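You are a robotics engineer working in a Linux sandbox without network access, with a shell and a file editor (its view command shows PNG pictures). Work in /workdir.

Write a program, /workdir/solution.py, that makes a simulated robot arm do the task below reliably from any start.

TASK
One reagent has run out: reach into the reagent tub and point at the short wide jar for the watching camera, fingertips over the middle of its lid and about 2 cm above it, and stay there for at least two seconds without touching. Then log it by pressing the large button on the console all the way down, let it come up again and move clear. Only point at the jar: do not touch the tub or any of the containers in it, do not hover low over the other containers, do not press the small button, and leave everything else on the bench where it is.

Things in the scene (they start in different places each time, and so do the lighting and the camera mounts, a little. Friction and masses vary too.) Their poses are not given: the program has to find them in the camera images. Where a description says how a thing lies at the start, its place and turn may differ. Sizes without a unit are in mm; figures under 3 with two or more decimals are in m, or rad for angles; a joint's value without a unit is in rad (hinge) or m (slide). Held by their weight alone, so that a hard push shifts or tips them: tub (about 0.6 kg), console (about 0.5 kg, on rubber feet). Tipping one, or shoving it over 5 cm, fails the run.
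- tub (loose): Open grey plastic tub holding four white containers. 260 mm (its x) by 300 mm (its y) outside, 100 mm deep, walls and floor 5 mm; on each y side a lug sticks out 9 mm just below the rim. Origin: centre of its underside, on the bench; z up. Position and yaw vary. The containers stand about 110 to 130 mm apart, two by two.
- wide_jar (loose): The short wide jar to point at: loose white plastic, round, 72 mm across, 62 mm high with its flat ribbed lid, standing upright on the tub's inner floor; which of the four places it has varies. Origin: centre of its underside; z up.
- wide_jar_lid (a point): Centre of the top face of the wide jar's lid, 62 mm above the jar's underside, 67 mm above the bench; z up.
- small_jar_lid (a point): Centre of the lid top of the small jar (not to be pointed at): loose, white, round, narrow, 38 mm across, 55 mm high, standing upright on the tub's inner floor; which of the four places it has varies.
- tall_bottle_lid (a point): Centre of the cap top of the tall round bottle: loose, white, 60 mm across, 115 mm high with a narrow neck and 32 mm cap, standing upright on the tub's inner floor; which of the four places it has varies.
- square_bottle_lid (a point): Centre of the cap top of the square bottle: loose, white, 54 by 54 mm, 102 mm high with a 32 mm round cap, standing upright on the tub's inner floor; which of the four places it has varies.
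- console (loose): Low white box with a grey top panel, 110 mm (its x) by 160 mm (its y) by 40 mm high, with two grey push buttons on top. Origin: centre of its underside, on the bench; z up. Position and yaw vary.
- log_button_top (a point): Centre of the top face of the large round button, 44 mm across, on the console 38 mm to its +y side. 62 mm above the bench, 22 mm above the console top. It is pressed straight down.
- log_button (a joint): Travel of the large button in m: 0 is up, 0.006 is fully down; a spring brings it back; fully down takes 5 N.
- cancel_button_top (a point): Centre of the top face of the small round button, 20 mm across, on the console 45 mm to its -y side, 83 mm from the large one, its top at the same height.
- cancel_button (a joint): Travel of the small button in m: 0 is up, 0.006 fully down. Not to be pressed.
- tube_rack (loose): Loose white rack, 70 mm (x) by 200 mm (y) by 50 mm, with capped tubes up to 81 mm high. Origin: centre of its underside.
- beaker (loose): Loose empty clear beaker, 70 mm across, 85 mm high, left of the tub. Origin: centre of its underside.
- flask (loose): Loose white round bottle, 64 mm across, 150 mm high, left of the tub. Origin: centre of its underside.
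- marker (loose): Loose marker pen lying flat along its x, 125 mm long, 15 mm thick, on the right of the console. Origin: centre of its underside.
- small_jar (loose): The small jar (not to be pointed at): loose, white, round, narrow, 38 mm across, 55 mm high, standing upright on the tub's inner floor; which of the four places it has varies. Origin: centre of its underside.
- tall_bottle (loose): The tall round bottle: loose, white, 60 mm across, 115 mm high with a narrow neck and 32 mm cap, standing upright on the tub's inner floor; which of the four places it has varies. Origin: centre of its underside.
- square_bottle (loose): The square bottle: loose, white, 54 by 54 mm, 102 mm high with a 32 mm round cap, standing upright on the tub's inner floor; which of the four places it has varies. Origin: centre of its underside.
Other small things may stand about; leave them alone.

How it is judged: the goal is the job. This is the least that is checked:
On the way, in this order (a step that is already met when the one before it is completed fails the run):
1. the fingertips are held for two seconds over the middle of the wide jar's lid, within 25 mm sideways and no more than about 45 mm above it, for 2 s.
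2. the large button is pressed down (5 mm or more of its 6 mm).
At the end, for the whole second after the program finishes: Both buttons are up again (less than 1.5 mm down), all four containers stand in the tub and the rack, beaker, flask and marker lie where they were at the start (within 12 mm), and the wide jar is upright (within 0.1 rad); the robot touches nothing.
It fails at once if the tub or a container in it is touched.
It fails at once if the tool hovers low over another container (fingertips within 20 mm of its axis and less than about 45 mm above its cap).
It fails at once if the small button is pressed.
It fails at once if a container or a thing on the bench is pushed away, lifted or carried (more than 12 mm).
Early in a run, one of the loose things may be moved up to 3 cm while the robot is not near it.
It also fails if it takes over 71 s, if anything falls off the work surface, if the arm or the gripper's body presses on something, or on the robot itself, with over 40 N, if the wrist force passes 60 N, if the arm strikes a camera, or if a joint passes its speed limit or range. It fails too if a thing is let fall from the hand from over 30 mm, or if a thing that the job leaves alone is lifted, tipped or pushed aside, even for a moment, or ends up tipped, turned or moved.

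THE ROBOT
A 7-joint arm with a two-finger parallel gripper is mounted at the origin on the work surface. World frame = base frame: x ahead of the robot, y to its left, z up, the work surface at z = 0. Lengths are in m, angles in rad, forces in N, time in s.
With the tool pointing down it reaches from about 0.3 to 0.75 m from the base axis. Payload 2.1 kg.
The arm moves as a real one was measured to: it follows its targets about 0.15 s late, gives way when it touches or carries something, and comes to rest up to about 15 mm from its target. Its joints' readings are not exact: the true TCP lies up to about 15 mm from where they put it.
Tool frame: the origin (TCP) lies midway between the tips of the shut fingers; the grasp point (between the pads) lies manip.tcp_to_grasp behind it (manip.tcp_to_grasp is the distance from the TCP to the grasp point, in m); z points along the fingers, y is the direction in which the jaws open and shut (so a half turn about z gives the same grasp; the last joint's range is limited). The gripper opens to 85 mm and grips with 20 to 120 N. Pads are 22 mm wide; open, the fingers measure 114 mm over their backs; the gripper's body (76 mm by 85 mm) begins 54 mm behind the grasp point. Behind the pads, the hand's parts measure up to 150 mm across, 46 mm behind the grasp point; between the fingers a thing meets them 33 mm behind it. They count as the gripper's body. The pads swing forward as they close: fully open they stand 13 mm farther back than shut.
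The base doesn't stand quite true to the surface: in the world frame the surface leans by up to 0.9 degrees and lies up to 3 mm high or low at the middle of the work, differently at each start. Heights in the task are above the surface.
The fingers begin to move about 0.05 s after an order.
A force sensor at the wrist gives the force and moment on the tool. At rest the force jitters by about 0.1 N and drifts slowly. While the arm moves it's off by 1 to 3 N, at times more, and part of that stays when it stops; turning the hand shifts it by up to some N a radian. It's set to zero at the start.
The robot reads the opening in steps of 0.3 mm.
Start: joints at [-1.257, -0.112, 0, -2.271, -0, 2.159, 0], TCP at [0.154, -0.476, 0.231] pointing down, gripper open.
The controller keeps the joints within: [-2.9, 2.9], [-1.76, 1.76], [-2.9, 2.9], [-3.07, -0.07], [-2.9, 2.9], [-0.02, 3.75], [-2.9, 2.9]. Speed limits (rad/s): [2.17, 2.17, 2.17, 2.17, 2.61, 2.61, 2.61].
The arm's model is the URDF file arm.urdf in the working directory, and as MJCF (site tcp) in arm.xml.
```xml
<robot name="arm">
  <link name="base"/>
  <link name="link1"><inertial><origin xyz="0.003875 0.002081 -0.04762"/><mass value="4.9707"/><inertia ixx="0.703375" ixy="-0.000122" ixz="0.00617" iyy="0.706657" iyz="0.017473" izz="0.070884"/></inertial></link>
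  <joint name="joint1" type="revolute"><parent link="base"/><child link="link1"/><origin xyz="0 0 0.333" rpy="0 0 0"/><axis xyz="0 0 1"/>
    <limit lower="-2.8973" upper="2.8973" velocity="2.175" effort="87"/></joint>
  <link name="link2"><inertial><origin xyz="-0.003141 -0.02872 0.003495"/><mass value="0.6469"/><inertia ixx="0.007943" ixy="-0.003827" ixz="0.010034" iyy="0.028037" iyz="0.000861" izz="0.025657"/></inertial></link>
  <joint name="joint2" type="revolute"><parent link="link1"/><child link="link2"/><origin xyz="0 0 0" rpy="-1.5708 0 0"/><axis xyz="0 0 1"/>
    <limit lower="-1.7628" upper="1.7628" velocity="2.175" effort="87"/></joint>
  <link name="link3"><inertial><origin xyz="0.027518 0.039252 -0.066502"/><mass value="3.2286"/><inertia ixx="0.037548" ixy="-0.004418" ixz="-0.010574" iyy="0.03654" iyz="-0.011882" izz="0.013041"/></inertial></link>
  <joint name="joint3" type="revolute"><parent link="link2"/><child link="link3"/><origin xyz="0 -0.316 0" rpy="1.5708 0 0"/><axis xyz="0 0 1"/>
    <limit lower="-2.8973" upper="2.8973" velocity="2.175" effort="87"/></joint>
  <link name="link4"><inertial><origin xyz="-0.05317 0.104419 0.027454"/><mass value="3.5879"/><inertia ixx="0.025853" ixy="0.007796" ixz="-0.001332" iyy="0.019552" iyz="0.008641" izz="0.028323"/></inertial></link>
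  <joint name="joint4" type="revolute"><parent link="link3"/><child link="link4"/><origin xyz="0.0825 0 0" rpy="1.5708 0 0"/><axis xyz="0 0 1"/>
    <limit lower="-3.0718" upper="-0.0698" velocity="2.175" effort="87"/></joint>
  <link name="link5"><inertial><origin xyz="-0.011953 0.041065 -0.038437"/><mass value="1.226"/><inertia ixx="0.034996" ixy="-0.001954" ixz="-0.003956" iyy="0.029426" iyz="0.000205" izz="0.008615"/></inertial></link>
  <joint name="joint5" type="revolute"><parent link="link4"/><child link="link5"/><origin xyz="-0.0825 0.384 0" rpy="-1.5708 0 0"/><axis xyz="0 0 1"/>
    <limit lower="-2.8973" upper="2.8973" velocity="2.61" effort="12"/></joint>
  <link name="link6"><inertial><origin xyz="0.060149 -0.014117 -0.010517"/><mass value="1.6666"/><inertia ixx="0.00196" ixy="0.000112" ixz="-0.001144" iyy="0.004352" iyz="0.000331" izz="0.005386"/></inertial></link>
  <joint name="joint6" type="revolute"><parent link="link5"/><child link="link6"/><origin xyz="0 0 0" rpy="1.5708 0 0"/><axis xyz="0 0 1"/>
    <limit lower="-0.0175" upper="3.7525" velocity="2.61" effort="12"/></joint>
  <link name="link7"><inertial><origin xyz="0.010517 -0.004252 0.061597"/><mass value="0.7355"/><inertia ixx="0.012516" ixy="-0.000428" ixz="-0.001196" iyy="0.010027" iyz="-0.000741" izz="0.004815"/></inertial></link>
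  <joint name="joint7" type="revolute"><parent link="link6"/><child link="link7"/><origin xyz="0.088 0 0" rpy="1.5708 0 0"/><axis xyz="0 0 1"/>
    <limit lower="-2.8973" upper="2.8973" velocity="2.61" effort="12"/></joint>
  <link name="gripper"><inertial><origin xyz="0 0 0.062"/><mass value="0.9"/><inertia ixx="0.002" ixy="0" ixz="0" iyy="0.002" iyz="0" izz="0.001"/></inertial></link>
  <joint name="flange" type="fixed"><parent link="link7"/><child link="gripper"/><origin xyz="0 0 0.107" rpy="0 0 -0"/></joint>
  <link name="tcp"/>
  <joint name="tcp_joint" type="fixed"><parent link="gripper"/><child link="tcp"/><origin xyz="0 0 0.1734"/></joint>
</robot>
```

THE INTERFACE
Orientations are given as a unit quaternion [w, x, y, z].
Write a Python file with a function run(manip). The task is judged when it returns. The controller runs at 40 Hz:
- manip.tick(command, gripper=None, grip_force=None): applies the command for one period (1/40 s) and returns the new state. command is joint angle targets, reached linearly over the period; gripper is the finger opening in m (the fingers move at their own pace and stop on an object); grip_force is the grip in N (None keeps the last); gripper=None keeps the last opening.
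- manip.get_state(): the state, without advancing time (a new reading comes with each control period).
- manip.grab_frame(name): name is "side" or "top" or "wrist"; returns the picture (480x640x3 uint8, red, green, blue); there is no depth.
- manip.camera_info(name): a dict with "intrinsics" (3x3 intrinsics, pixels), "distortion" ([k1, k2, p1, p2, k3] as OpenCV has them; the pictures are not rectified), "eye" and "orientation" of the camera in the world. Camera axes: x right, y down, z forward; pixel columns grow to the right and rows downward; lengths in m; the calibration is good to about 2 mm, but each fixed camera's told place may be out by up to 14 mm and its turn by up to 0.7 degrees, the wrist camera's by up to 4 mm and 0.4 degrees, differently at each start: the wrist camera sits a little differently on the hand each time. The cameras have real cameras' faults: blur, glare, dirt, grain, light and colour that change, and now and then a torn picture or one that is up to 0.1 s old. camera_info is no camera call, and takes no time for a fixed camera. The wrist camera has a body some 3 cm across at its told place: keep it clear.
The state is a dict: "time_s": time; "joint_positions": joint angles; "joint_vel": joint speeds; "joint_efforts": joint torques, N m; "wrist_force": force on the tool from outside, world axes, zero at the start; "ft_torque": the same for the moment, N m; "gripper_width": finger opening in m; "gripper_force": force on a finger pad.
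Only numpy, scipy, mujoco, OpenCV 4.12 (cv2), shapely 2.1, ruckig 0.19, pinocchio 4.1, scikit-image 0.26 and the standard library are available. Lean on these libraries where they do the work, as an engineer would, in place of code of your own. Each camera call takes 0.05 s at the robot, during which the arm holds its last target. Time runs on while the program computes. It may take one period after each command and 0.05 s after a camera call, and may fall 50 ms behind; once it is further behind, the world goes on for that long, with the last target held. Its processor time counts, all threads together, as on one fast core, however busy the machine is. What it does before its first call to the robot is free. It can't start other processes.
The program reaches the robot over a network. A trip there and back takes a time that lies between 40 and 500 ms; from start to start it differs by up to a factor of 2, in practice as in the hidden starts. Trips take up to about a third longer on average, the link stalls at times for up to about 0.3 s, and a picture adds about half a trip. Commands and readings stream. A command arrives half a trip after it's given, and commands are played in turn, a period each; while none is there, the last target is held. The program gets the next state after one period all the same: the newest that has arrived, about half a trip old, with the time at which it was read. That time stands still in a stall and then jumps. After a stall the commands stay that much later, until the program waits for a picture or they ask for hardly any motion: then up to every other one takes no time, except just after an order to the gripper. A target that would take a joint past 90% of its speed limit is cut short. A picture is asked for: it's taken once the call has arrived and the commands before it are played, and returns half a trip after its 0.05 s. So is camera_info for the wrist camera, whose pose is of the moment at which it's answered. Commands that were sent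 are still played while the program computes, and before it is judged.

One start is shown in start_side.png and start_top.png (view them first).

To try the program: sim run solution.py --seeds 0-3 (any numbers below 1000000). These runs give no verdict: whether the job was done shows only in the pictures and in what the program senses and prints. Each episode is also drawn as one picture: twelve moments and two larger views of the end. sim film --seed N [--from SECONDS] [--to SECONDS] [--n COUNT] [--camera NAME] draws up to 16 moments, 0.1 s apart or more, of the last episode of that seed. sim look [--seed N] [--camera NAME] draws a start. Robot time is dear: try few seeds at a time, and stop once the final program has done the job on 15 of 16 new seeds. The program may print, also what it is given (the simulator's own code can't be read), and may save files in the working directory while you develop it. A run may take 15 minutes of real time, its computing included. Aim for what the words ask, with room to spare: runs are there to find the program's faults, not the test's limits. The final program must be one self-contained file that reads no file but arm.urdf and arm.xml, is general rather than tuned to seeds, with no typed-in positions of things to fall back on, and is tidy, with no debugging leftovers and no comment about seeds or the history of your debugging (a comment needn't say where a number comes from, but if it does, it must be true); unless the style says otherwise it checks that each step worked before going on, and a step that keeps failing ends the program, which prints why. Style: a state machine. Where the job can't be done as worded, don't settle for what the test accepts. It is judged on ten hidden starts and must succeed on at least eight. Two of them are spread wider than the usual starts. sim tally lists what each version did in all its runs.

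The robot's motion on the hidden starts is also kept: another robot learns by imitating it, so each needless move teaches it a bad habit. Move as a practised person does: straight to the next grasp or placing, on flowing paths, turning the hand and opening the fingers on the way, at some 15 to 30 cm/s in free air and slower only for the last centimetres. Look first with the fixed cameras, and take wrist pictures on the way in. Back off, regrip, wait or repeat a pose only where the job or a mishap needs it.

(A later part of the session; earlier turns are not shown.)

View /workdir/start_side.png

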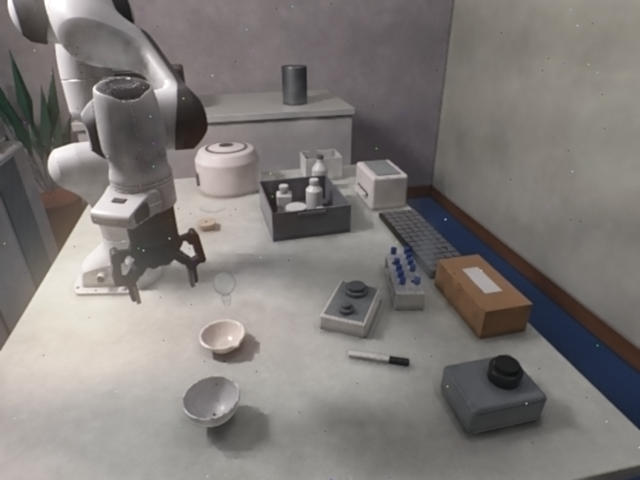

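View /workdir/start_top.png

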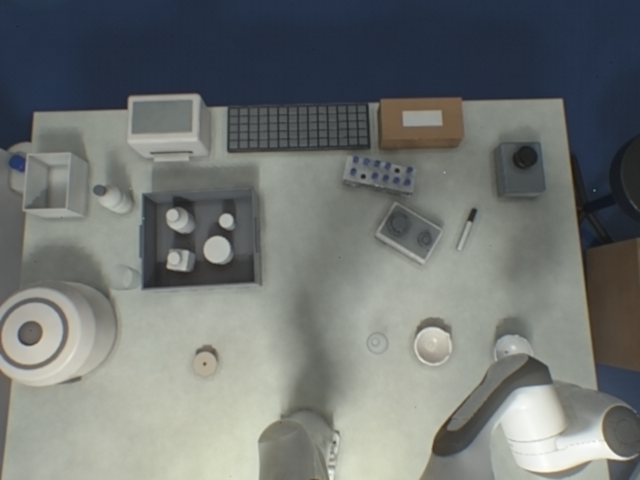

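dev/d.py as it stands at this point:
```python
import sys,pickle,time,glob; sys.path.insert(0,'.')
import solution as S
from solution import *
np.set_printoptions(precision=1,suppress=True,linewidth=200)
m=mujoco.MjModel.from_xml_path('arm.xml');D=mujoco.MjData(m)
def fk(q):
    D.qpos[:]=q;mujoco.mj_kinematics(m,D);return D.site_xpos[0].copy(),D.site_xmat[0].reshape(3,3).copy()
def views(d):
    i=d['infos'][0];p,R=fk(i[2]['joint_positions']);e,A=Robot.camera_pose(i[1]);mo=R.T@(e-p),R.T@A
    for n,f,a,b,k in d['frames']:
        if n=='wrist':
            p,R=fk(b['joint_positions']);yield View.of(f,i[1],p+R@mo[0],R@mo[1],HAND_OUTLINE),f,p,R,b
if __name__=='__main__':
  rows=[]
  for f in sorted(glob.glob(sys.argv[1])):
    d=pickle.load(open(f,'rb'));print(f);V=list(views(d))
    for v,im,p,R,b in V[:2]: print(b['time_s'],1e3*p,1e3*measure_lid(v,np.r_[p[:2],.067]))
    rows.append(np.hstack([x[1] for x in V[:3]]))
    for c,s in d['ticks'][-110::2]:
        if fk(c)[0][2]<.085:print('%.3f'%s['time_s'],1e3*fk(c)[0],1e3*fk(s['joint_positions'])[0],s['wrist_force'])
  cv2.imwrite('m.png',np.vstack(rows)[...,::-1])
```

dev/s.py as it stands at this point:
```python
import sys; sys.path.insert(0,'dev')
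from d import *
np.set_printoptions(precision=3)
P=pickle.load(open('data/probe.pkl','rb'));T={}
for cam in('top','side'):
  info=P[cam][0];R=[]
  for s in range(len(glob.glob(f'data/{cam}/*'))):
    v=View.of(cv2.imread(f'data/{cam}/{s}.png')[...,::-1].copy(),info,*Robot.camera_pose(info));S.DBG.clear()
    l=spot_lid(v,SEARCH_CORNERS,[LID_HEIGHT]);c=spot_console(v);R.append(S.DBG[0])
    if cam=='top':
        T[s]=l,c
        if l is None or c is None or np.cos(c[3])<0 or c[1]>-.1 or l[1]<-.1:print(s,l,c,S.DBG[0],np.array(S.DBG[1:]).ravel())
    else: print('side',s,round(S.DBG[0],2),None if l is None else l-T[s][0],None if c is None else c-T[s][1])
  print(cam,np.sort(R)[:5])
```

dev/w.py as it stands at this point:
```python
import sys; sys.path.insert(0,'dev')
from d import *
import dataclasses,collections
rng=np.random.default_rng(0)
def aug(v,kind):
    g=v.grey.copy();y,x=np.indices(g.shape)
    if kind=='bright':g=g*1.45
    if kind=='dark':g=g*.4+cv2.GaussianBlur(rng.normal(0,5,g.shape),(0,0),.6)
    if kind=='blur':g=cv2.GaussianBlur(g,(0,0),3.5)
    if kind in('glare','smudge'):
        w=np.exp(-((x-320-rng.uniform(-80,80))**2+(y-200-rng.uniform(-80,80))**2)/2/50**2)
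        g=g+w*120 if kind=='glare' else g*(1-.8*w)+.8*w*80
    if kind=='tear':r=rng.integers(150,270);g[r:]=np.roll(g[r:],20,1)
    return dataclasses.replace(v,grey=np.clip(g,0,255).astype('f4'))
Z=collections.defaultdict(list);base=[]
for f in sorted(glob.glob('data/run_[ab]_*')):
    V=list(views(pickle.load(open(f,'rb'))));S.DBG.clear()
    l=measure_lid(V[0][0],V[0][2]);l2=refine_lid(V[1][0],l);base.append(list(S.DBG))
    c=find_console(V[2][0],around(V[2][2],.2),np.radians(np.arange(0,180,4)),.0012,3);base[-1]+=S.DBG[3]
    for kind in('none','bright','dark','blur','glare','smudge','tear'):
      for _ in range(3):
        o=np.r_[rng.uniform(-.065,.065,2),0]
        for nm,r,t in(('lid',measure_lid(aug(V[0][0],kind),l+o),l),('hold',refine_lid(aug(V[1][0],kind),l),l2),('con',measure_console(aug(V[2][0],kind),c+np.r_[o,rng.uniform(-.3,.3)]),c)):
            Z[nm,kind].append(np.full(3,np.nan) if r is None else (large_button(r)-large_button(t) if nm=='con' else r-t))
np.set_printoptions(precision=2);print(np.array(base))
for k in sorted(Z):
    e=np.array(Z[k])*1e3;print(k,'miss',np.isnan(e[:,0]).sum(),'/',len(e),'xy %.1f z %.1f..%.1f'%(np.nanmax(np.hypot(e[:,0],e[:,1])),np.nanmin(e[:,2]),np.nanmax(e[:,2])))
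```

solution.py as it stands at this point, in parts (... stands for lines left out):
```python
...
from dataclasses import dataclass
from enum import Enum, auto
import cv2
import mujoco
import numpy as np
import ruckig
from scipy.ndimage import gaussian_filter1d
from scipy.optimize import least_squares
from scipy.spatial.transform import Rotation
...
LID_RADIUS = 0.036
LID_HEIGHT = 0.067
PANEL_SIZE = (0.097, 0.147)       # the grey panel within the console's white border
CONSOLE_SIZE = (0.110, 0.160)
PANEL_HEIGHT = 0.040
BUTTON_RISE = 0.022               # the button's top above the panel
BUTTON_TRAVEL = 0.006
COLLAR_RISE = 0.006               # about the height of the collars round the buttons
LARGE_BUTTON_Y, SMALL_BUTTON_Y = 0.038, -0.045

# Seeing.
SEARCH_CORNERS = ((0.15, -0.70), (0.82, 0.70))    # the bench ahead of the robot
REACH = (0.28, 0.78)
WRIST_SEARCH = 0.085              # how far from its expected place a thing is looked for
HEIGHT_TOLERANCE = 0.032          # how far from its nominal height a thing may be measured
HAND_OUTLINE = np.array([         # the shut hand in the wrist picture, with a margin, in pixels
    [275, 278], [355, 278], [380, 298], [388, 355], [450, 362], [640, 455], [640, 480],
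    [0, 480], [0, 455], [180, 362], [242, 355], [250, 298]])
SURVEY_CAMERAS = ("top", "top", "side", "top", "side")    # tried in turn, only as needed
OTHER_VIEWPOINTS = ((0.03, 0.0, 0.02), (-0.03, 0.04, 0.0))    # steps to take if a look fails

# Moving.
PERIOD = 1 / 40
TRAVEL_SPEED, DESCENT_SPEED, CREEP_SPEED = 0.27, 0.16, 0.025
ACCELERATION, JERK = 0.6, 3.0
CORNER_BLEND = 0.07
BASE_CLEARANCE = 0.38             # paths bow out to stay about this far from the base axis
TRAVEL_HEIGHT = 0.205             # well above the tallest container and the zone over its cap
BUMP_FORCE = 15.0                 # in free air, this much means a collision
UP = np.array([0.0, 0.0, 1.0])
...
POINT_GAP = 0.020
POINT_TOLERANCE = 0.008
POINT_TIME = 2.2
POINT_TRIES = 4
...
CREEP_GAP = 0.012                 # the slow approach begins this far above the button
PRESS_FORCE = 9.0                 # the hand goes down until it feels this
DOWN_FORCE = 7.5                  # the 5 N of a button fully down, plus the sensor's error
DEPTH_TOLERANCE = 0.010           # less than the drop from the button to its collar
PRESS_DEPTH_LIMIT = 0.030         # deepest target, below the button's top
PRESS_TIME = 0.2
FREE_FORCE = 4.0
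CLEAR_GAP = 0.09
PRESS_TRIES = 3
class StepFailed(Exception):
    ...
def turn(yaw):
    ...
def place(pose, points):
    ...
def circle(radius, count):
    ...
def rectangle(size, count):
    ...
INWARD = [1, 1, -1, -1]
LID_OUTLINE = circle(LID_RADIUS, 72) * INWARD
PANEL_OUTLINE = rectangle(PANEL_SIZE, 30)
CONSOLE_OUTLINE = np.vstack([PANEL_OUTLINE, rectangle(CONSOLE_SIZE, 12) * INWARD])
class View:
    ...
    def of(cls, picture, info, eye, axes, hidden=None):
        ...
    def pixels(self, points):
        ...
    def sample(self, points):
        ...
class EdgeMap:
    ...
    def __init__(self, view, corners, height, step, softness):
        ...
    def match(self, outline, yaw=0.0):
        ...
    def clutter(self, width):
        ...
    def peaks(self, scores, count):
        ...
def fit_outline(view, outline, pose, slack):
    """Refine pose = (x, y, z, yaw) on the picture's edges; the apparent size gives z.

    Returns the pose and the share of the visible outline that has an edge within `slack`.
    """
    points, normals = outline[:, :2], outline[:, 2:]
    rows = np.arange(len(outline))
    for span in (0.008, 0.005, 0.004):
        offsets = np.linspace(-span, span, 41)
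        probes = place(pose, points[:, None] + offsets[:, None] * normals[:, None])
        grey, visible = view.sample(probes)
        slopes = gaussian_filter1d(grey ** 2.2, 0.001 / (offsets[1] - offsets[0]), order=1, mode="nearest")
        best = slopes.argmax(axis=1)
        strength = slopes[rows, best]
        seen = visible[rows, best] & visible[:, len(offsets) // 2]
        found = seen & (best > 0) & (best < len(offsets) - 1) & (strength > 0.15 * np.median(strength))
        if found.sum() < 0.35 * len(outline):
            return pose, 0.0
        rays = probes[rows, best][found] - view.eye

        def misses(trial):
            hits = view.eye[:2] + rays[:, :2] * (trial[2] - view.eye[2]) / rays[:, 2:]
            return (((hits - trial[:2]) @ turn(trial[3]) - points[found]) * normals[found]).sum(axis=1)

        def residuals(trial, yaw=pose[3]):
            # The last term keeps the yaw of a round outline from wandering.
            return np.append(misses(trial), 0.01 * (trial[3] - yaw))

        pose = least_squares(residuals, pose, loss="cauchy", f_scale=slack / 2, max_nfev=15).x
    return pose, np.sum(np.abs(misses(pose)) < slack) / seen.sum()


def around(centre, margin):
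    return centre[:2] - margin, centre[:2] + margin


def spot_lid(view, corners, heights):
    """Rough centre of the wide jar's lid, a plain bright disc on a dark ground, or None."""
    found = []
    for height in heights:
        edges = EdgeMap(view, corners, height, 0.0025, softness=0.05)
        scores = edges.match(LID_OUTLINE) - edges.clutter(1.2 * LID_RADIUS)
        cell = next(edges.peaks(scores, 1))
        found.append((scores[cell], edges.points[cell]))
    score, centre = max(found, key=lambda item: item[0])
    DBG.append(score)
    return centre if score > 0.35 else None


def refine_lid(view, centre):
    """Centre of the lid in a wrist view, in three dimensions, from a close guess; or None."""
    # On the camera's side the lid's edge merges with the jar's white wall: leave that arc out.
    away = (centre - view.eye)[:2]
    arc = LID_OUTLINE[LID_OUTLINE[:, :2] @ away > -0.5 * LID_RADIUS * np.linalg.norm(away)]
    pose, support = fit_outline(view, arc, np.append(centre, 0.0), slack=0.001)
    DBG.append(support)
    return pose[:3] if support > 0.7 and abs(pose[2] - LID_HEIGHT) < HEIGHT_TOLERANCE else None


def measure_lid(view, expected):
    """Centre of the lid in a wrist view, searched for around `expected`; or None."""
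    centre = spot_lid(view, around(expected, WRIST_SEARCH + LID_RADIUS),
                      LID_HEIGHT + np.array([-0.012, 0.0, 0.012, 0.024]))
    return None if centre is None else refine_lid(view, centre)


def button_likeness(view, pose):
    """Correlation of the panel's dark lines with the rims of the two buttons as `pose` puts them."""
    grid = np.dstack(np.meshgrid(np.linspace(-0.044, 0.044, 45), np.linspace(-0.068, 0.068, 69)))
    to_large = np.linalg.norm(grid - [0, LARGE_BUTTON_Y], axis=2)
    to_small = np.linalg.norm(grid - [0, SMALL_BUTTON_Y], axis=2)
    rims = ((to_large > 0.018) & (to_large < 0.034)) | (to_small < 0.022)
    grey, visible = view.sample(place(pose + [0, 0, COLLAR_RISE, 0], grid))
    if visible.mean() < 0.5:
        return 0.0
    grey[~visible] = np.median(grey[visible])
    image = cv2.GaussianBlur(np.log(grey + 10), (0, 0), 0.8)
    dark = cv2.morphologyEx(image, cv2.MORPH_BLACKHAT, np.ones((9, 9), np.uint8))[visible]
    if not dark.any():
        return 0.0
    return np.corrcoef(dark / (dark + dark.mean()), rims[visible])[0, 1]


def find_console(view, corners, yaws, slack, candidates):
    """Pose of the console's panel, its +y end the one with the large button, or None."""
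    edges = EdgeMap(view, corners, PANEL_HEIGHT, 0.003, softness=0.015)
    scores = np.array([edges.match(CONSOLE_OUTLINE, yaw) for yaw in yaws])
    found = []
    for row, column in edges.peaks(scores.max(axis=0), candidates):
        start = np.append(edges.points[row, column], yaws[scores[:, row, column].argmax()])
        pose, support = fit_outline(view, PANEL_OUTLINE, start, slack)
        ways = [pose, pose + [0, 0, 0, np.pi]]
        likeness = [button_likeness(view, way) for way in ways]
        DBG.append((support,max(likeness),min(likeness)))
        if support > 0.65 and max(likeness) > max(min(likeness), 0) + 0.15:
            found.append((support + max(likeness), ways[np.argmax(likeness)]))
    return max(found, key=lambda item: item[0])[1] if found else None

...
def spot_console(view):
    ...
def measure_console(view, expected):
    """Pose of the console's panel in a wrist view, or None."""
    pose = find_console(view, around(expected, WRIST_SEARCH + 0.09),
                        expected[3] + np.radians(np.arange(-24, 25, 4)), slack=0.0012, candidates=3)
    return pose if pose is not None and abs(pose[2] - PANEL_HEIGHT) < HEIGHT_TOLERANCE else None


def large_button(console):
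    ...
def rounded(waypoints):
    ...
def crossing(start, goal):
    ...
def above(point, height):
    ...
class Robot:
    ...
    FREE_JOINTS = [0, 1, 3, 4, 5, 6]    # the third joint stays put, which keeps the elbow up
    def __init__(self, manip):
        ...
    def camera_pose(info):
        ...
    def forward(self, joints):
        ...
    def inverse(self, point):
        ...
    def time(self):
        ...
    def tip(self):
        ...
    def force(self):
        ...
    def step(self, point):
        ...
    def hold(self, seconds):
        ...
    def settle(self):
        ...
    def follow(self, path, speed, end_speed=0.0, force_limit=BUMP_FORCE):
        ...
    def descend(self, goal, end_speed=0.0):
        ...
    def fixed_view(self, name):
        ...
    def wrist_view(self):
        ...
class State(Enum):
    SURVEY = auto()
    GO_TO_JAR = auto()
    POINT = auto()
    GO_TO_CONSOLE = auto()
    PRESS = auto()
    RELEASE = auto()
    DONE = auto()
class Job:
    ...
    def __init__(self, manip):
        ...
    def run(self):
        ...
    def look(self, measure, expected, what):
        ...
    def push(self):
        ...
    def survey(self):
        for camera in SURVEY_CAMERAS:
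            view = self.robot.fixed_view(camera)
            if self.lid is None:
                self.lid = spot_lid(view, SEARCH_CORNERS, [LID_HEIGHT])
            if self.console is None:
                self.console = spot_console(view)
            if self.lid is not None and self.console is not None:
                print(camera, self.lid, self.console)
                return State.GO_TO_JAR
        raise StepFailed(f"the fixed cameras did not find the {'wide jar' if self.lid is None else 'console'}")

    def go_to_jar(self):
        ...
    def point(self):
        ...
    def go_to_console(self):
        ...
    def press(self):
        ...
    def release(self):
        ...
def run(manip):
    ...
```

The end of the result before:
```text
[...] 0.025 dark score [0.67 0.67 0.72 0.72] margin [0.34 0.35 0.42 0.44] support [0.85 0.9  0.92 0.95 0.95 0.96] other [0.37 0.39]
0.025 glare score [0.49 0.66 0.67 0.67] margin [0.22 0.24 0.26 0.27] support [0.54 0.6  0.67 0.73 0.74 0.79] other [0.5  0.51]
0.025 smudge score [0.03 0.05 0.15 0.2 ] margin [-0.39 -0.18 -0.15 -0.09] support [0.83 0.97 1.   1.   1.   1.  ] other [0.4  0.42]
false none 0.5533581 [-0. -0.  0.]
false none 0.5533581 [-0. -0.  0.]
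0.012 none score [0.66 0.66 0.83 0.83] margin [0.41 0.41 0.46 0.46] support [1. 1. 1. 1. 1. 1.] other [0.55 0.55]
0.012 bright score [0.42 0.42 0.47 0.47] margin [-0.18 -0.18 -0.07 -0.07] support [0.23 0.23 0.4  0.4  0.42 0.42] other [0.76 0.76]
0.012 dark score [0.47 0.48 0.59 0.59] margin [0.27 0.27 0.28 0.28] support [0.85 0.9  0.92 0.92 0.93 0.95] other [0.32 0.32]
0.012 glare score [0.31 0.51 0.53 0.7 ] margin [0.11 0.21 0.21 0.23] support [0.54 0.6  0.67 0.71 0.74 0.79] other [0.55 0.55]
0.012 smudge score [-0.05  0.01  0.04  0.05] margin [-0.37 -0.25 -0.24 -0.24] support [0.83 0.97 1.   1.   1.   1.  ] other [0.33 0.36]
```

```bash
cd /workdir; python - <<'E'
s=open('solution.py').read()
def rep(a,b):
    global s
    assert s.count(a)==1,a
    s=s.replace(a,b)
a=s.index('def spot_lid');b=s.index('def refine_lid')
s=s[:a]+'''def lid_candidates(view, corners, height, count):
    """(score, centre) of the places most like the wide jar's lid: a plain disc on a dark ground."""
    edges = EdgeMap(view, corners, height, 0.0025, softness=0.04)
    scores = edges.match(LID_OUTLINE) - edges.clutter(1.2 * LID_RADIUS)
    return [(scores[cell], edges.points[cell]) for cell in edges.peaks(scores, count)]


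def spot_lid(view):
    """Centre of the wide jar's lid in a fixed camera's view, or None."""
    [(score, centre)] = lid_candidates(view, SEARCH_CORNERS, LID_HEIGHT, 1)
    DBG.append(score)
    return centre if score > 0.5 else None


'''+s[b:]
a=s.index('    centre = spot_lid(view, around');b=s.index('def button_likeness')
s=s[:a]+'''    corners = around(expected, WRIST_SEARCH + LID_RADIUS)
    candidates = [candidate for offset in (-0.012, 0.003, 0.018)
                  for candidate in lid_candidates(view, corners, LID_HEIGHT + offset, 3)]
    for _, centre in sorted(candidates, key=lambda candidate: -candidate[0]):
        lid = refine_lid(view, centre)
        if lid is not None:
            return lid
    return None


'''+s[b:]
rep('spot_lid(view, SEARCH_CORNERS, [LID_HEIGHT])','spot_lid(view)')
rep('''        seen = visible[rows, best] & visible[:, len(offsets) // 2]
''','''        seen = visible[rows, best] & visible[:, len(offsets) // 2] & (grey.min(axis=1) < BLOWN_OUT)
''')
rep('SURVEY_CAMERAS =','BLOWN_OUT = 248                   # grey level above which a picture shows nothing\nSURVEY_CAMERAS =')
rep('HEIGHT_TOLERANCE = 0.032          # how far from its nominal height a thing may be measured','HEIGHT_ERRORS = (-0.022, 0.035)   # believable measured heights, against the nominal ones')
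rep('abs(pose[2] - LID_HEIGHT) < HEIGHT_TOLERANCE','near_height(pose, LID_HEIGHT)')
rep('abs(pose[2] - PANEL_HEIGHT) < HEIGHT_TOLERANCE','near_height(pose, PANEL_HEIGHT)')
rep('def lid_candidates','''def near_height(pose, nominal):
    return HEIGHT_ERRORS[0] < pose[2] - nominal < HEIGHT_ERRORS[1]


def lid_candidates''')
rep('if support > 0.65 and','if support > 0.72 and')
open('solution.py','w').write(s)
t=open('dev/s.py').read().replace('spot_lid(v,SEARCH_CORNERS,[LID_HEIGHT])','spot_lid(v)');open('dev/s.py','w').write(t)
E
cat > dev/w3.py <<'E'
# hide the jar, aim at everything else: nothing may be accepted
src=open('dev/w.py').read();exec(src[:src.index('Z=coll')])
n=bad=0
for f in sorted(glob.glob('data/run_[ab]_*')):
    V=list(views(pickle.load(open(f,'rb'))));v=V[0][0];l=measure_lid(v,V[0][2])
    g=v.grey.copy();u=v.pixels(l);m=np.zeros(g.shape,'u1');cv2.circle(m,(int(u[0]),int(u[1])-8),85,1,-1);g[m>0]=np.median(g);v=dataclasses.replace(v,grey=g)
    for kind in('none','bright','blur'):
      for dx in(-.09,0,.09):
        for dy in(-.09,0,.09):
            r=measure_lid(aug(v,kind),l+[dx,dy,0]);n+=1
            if r is not None:bad+=1;print(f,kind,1e3*(r-l),r[2])
print(n,bad)
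E
python dev/s.py > s.txt & python dev/w3.py > w3.txt & python dev/w.py | tail -21; wait; grep -v ^side s.txt; cat w3.txt
```

```text
('con', 'blur') miss 0 / 27 xy 0.9 z -1.2..1.3
('con', 'bright') miss 3 / 27 xy 2.6 z -4.4..0.0
('con', 'dark') miss 0 / 27 xy 0.4 z -0.7..0.6
('con', 'glare') miss 0 / 27 xy 2.5 z -3.6..0.4
('con', 'none') miss 0 / 27 xy 0.0 z -0.1..0.1
('con', 'smudge') miss 0 / 27 xy 0.6 z -0.9..0.3
('con', 'tear') miss 7 / 27 xy 15.6 z -20.6..21.8
('hold', 'blur') miss 0 / 27 xy 0.7 z -1.4..-0.7
('hold', 'bright') miss 0 / 27 xy 9.8 z 2.8..17.2
('hold', 'dark') miss 0 / 27 xy 0.4 z -0.4..0.5
('hold', 'glare') miss 0 / 27 xy 1.7 z -0.2..2.0
('hold', 'none') miss 0 / 27 xy 0.0 z 0.0..0.0
('hold', 'smudge') miss 0 / 27 xy 0.4 z -0.1..0.6
('hold', 'tear') miss 0 / 27 xy 7.6 z -0.6..0.4
('lid', 'blur') miss 0 / 27 xy 1.5 z -3.8..-1.6
('lid', 'bright') miss 6 / 27 xy 5.3 z 3.6..13.0
('lid', 'dark') miss 0 / 27 xy 0.7 z -1.2..1.8
('lid', 'glare') miss 0 / 27 xy 4.2 z 0.1..10.8
('lid', 'none') miss 0 / 27 xy 0.2 z -0.3..0.1
('lid', 'smudge') miss 6 / 27 xy 0.5 z -0.5..1.5
('lid', 'tear') miss 8 / 27 xy 12.0 z -6.3..0.8
top [0.772 0.777 0.806 0.815 0.821]
data/run_b_bbfe0.pkl bright [116.8 -64.6  -8.2] 0.06656849288071309
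data/run_b_bbfe0.pkl bright [116.8 -64.6  -8.2] 0.06656849285127733
data/run_b_bbfe0.pkl bright [116.6 -64.6  -8.2] 0.0665976885656949
data/run_b_bbfe0.pkl bright [116.6 -64.6  -8.2] 0.0665976885031625
243 4
```

```bash
cd /workdir; python - <<'E'
s=open('solution.py').read()
a='''        if lid is not None:
            return lid'''
assert a in s
s=s.replace(a,'''        if lid is not None and np.linalg.norm((lid - expected)[:2]) < WRIST_SEARCH:
            return lid''')
open('solution.py','w').write(s)
E
mkdir -p data/wr; for s in $(seq 80 139); do f=$(sim look --seed $s --camera wrist | awk '{print $2}'); mv $f data/wr/$s.png; done; python - <<'E'
import cv2,numpy as np
S=list(range(80,140));I={s:cv2.imread(f'data/wr/{s}.png') for s in S};I[0]=cv2.imread('pics/look_7.png')
o=sorted(I,key=lambda s:I[s][:300].mean());print([(s,int(I[s][:300].mean())) for s in o])
T=[cv2.putText(cv2.resize(I[s],(200,150)),str(s),(5,20),0,.7,(0,0,255),2) for s in o[1:]]
cv2.imwrite('m.png',np.vstack([np.hstack(T[i:i+10]) for i in range(0,60,10)]))
E
```

View /workdir/m.png

```text
[(133, 100), (127, 111), (138, 112), (117, 114), (112, 114), (89, 116), (130, 118), (88, 119), (108, 120), (102, 120), (91, 124), (109, 124), (139, 125), (131, 127), (98, 127), (107, 129), (137, 129), (122, 129), (104, 130), (129, 131), (113, 132), (96, 133), (99, 134), (110, 134), (114, 135), (135, 138), (101, 138), (125, 139), (106, 141), (84, 141), (119, 145), (95, 147), (97, 147), (118, 148), (87, 150), (100, 150), (90, 151), (111, 151), (132, 152), (80, 152), (103, 152), (82, 153), (124, 154), (128, 154), (121, 154), (81, 156), (92, 156), (85, 157), (115, 159), (86, 159), (93, 163), (94, 168), (123, 168), (83, 174), (116, 175), (134, 179), (105, 182), (136, 189), (126, 191), (0, 214), (120, 228)]
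```

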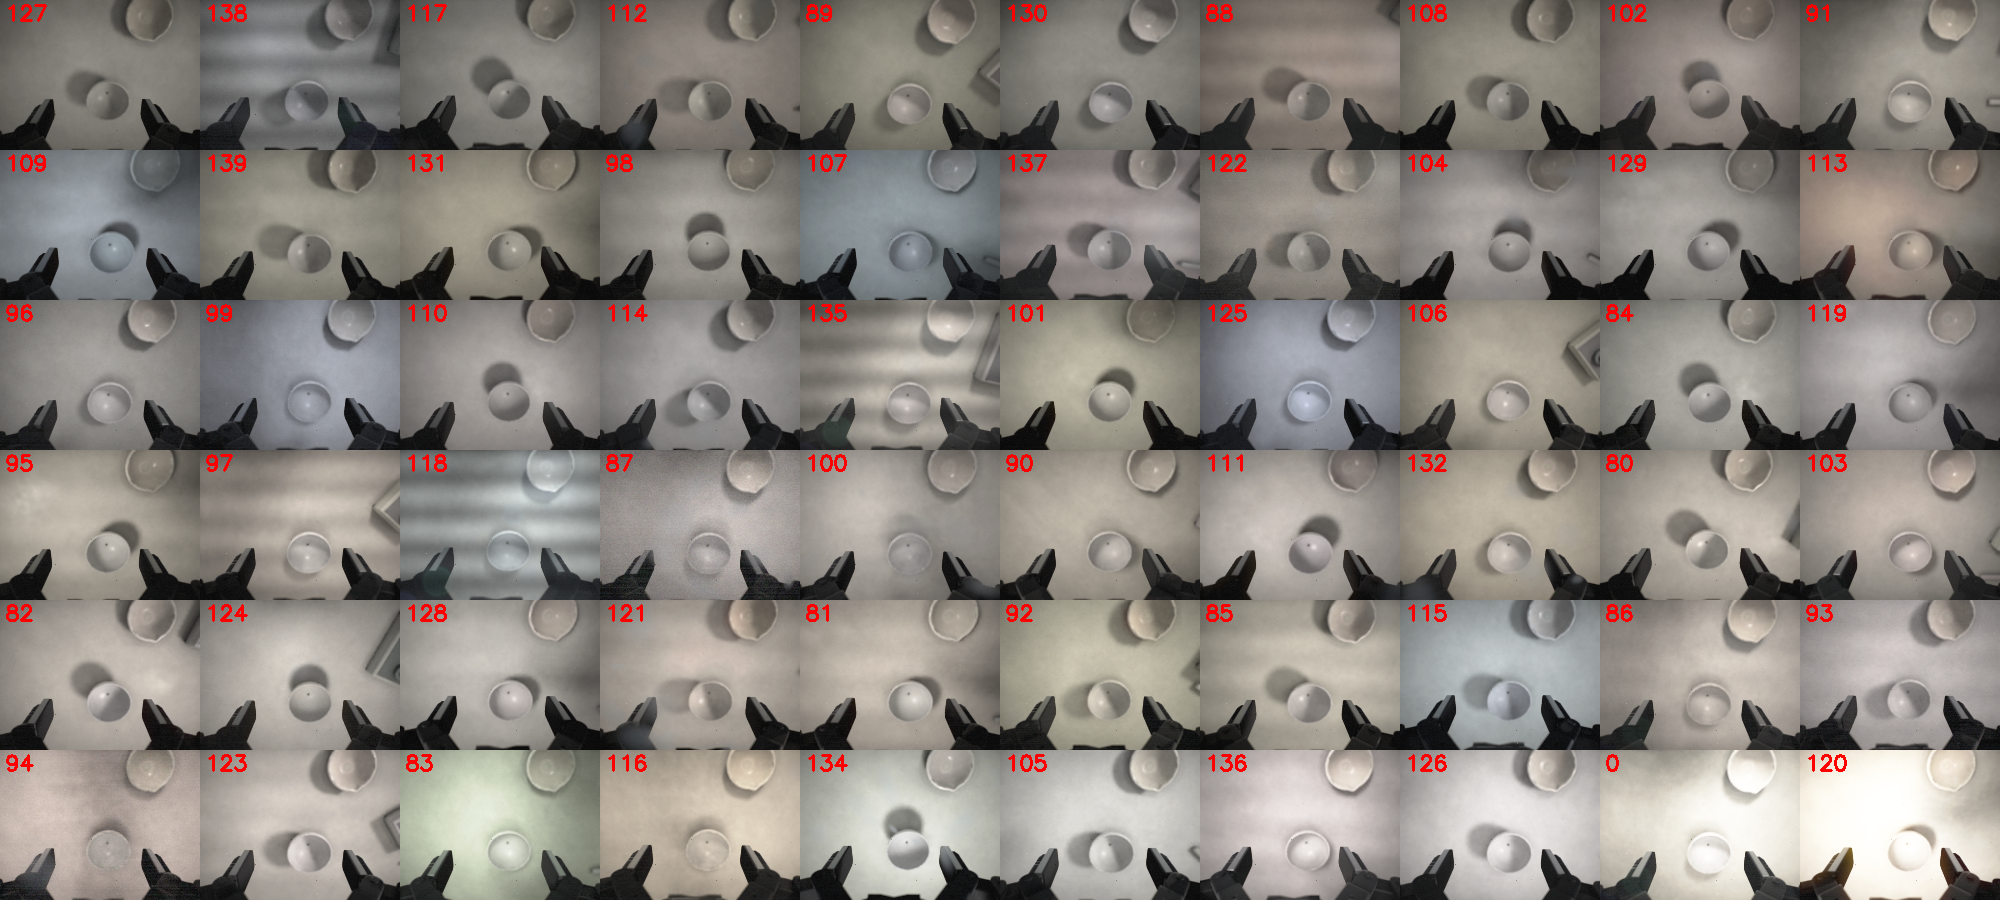

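```bash
cd /workdir; (cat solution.py; echo "TAG='c'"; cat dev/rec.py) > dev/_a.py; sim run dev/_a.py --seeds 120,118,138,87,134 | grep -v drawn; cat > dev/v.py <<'E'
import sys; sys.path.insert(0,'dev')
from d import *
np.set_printoptions(precision=2);rows=[]
for f in sorted(glob.glob(sys.argv[1])):
    V=list(views(pickle.load(open(f,'rb'))));S.DBG.clear()
    l=measure_lid(V[0][0],V[0][2]);l2=refine_lid(V[1][0],l);c=find_console(V[-1][0],around(V[-1][2],.2),np.radians(np.arange(0,180,4)),.0012,3)
    print(f,len(V),np.hstack(S.DBG));r=[]
    for x,p in((V[0],place(np.r_[l,0],LID_OUTLINE[::2,:2])),(V[1],place(np.r_[l2,0],LID_OUTLINE[::2,:2])),(V[-1],place(np.r_[large_button(c),0],circle(.022,24)[:,:2]))):
        im=x[1].copy();cv2.polylines(im,[HAND_OUTLINE],True,(0,255,0))
        for u in x[0].pixels(p):cv2.circle(im,tuple(u.round().astype(int)),2,(255,0,0),-1)
        r.append(cv2.resize(im,None,fx=.75,fy=.75))
    rows.append(np.hstack(r))
cv2.imwrite('m.png',np.vstack(rows)[...,::-1])
E
python dev/v.py 'data/run_c_*'
```

View /workdir/m.png

```text
seed 120: ran (16.04 s, 0.4 s of it while the program computed)
  peaks (forces smoothed over 0.04 s; joint_speed as a share of its limit): {'wrist_N': 11.52, 'joint_speed': 0.37}
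  printed:
    top [0.6525 0.1875 0.067 ] [ 0.49635034 -0.37827275  0.04        0.3815528 ]
    the wide jar [0.66577913 0.19646418 0.08093637]
    err [ 0.0029 -0.0004  0.0039] None
    the console [ 0.50403484 -0.38473502  0.03631183  0.36748749]
    press 11.343018293556348 -0.003691420571097989 [-0.0037  0.0014  0.0037]
    Done: pointed at the wide jar and logged it.
    data/run_c_3a280.pkl
seed 118: ran (15.65 s, 0.38 s of it while the program computed)
  peaks (forces smoothed over 0.04 s; joint_speed as a share of its limit): {'wrist_N': 12.4, 'joint_speed': 0.32}
  printed:
    top [0.555 0.165 0.067] [ 0.48590244 -0.2163637   0.04        5.87004395]
    the wide jar [0.5732541  0.16129942 0.07075172]
    err [-0.0028 -0.0009  0.0039] [0.56770689 0.16132727 0.07093877]
    the console [ 0.50051076 -0.2316951   0.03934636  5.85859876]
    press 12.382283791056256 0.0014094783900516356 [-0.0031  0.0005 -0.0014]
    Done: pointed at the wide jar and logged it.
    data/run_c_7de4e.pkl
seed 138: ran (15.98 s, 0.41 s of it while the program computed)
  peaks (forces smoothed over 0.04 s; joint_speed as a share of its limit): {'wrist_N': 13.36, 'joint_speed': 0.33}
  printed:
    top [0.51  0.14  0.067] [ 0.41349544 -0.30771358  0.04        0.16313   ]
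    the wide jar [0.52620966 0.13933677 0.06511617]
    err [-0.002   0.0008  0.0046] [0.52114478 0.14072593 0.06637465]
    the console [ 0.41322335 -0.32015505  0.04527813  0.1501756 ]
    press 13.043840653364315 0.006624738481617765 [-0.0031  0.0012 -0.0066]
    Done: pointed at the wide jar and logged it.
    data/run_c_725b5.pkl
seed 87: ran (15.77 s, 0.42 s of it while the program computed)
  peaks (forces smoothed over 0.04 s; joint_speed as a share of its limit): {'wrist_N': 11.48, 'joint_speed': 0.33}
  printed:
    top [0.515 0.145 0.067] [ 0.61550345 -0.24355577  0.04        0.06310845]
    the wide jar [0.54198    0.14749573 0.06585179]
    err [-0.0014 -0.0004  0.0003] [0.53763367 0.14775321 0.06238794]
    the console [ 0.63478077 -0.25497865  0.04523461  0.05635683]
    press 11.114555330956536 0.00432278130628555 [-0.0033 -0.     -0.0043]
    Done: pointed at the wide jar and logged it.
    data/run_c_68b56.pkl
seed 134: ran (15.94 s, 0.42 s of it while the program computed)
  peaks (forces smoothed over 0.04 s; joint_speed as a share of its limit): {'wrist_N': 13.44, 'joint_speed': 0.33}
  printed:
    top [0.64   0.1275 0.067 ] [ 0.46098384 -0.25050264  0.04        0.33943983]
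    the wide jar [0.65601573 0.13671216 0.07429459]
    err [-0.0001  0.0008 -0.0006] [0.65335458 0.13810504 0.069784  ]
    the console [ 0.4737087  -0.24979943  0.0371653   0.33275947]
    press 13.282863035687068 0.0006715800788460527 [-0.0038 -0.0003 -0.0007]
    Done: pointed at the wide jar and logged it.
    data/run_c_fe05e.pkl
5 run
data/run_c_3a280.pkl 3 [ 1.    0.96  0.85  0.75 -0.09  0.64  0.18  0.16  0.85  0.28 -0.01]
Traceback (most recent call last):
  File "/workdir/dev/v.py", line 8, in <module>
    for x,p in((V[0],place(np.r_[l,0],LID_OUTLINE[::2,:2])),(V[1],place(np.r_[l2,0],LID_OUTLINE[::2,:2])),(V[-1],place(np.r_[large_button(c),0],circle(.022,24)[:,:2]))):
                                                                  ~~~~~^^^^^^^^^^^^^^^^^^^^^^^^^^^^^^^^^
  File "/workdir/solution.py", line 81, in place
    xy = points @ turn(pose[3]).T + pose[:2]
                       ~~~~^^^
IndexError: index 3 is out of bounds for axis 0 with size 2
```

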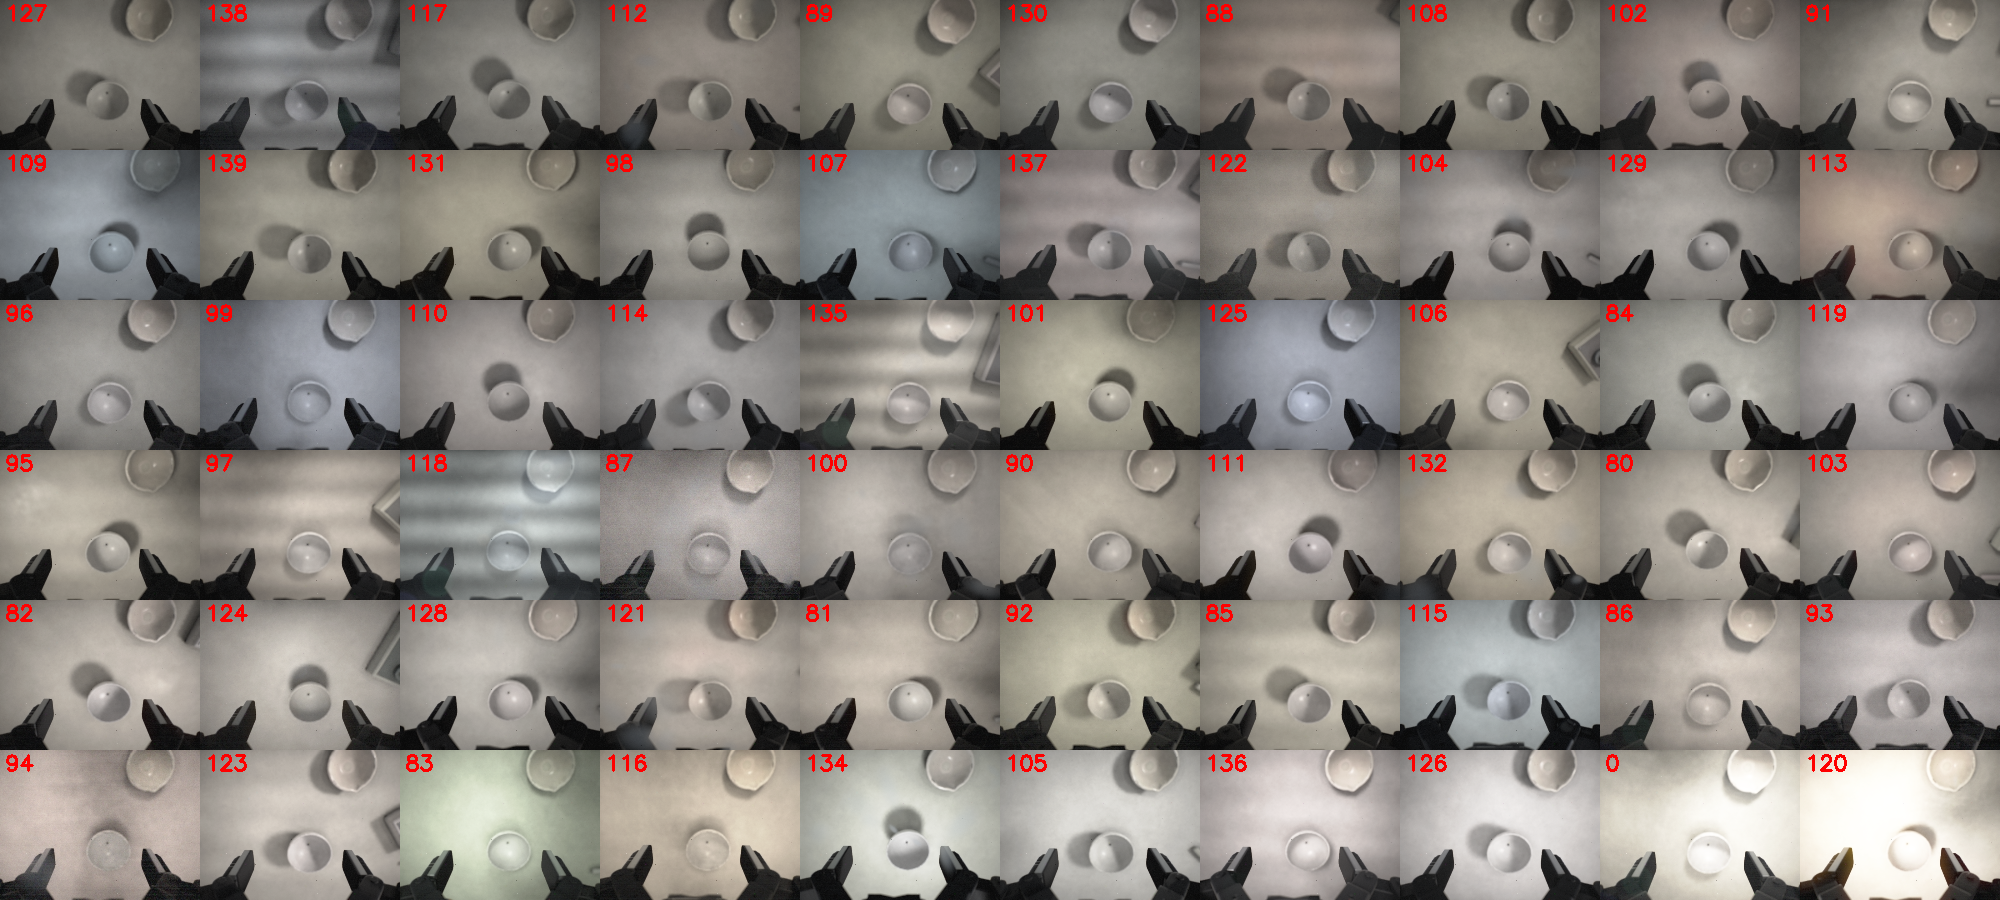

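```bash
cd /workdir; sed -i 's/l2=refine_lid(V\[1\]\[0\],l);/l2=refine_lid(V[1][0],l);l2=l if l2 is None else l2;/' dev/v.py; python dev/v.py 'data/run_c_*'; python - <<'E'
import sys; sys.path.insert(0,'dev')
from d import *
d=pickle.load(open('data/run_c_3a280.pkl','rb'));V=list(views(d));l=measure_lid(V[0][0],V[0][2]);v=V[1][0]
away=(l-v.eye)[:2];arc=LID_OUTLINE[LID_OUTLINE[:,:2]@away>-.5*.036*np.linalg.norm(away)];p,s=fit_outline(v,arc,np.r_[l,0],.001);print(1e3*p,s,1e3*V[1][2])
for c,s in d['ticks'][-95::2]:
    if fk(c)[0][2]<.075:print('%.3f'%s['time_s'],1e3*fk(c)[0],1e3*fk(s['joint_positions'])[0],s['wrist_force'])
E
```

View /workdir/m.png

```text
data/run_c_3a280.pkl 3 [ 1.    0.96  0.85  0.75 -0.09  0.64  0.18  0.16  0.85  0.28 -0.01]
data/run_c_68b56.pkl 3 [ 1.    1.    0.92  0.56 -0.07  0.67  0.02 -0.03  0.54  0.16  0.15]
data/run_c_725b5.pkl 3 [ 1.    0.93  0.9   0.52 -0.14  0.73  0.07 -0.09  0.58  0.01 -0.03]
data/run_c_7de4e.pkl 3 [ 1.    1.    0.99  0.38 -0.1   0.7  -0.04 -0.16  0.66  0.12  0.05]
data/run_c_fe05e.pkl 3 [1.   1.   0.84 0.62 0.06 0.79 0.1  0.05 0.65 0.17 0.14]
[648.8 185.  109.3   0. ] 0.9615384615384616 [662.9 196.9  97. ]
12.483 [ 490.4 -349.3   73.3] [ 486.1 -347.2   89.4] [-0.8 -0.6  0.8]
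12.533 [ 490.4 -349.3   71.6] [ 486.  -347.2   82.8] [-0.4 -0.7 -0.9]
12.583 [ 490.4 -349.3   70.3] [ 486.2 -347.3   77.2] [-0.2  0.3 -0.7]
12.633 [ 490.4 -349.3   69.1] [ 486.4 -347.5   72.8] [-0.1  0.  -0.8]
12.683 [ 490.4 -349.3   67.8] [ 486.7 -347.7   69.6] [ 0.5  0.3 -0.4]
12.733 [ 490.4 -349.3   66.6] [ 486.8 -347.8   67.8] [-1.   0.8  1.6]
12.783 [ 490.4 -349.3   65.3] [ 486.8 -347.8   67.2] [-1.   0.5  1.7]
12.833 [ 490.4 -349.3   64.1] [ 486.8 -347.8   67.2] [-1.4  0.9  2.3]
12.883 [ 490.4 -349.3   62.8] [ 486.8 -347.8   67.2] [-1.2  0.5  2.4]
12.933 [ 490.4 -349.3   61.6] [ 486.7 -347.8   67.2] [-1.   0.4  2.4]
12.983 [ 490.4 -349.3   60.3] [ 486.7 -347.8   66.9] [-0.8  0.5  2.6]
13.033 [ 490.4 -349.3   59.1] [ 486.7 -347.8   66.4] [-0.8  0.4  2.6]
13.083 [ 490.4 -349.3   57.8] [ 486.7 -347.8   65.6] [-0.7  0.8  3.7]
13.133 [ 490.4 -349.3   56.6] [ 486.7 -347.8   64.6] [-0.7  0.7  3.4]
13.183 [ 490.4 -349.3   55.3] [ 486.7 -347.8   63.6] [-0.8  0.6  4.2]
13.233 [ 490.4 -349.3   54.1] [ 486.7 -347.8   62.7] [-0.6  0.6  4.5]
13.283 [ 490.4 -349.3   52.8] [ 486.8 -347.8   62. ] [-3.1  2.1 11.7]
13.333 [ 490.4 -349.3   52.8] [ 486.8 -347.9   62.1] [-3.4  2.4 10.9]
13.383 [ 490.4 -349.3   52.8] [ 486.7 -347.9   62. ] [-3.2  2.4 10.9]
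13.433 [ 490.4 -349.3   52.8] [ 486.7 -347.8   62. ] [-3.2  2.3 11.2]
13.483 [ 490.4 -349.3   52.8] [ 486.7 -347.8   62. ] [-3.   2.2 11.1]
13.533 [ 490.4 -349.3   52.9] [ 486.7 -347.8   62. ] [-3.   2.1 11.1]
13.583 [ 490.4 -349.3   53.3] [ 486.7 -347.8   62. ] [-3.   2.1 10.9]
13.633 [ 490.4 -349.3   54.4] [ 486.7 -347.8   62. ] [-3.   2.1 11. ]
13.683 [ 490.4 -349.3   56.7] [ 486.7 -347.8   62. ] [-3.   2.2 10.9]
13.733 [ 490.4 -349.3   60.3] [ 486.7 -347.8   62. ] [-3.   1.9 11.1]
13.783 [ 490.4 -349.3   65.4] [ 486.7 -347.8   62. ] [-3.   2.1 11.2]
13.833 [ 490.4 -349.3   71.8] [ 486.7 -347.8   62. ] [-3.   2.  10.4]
```

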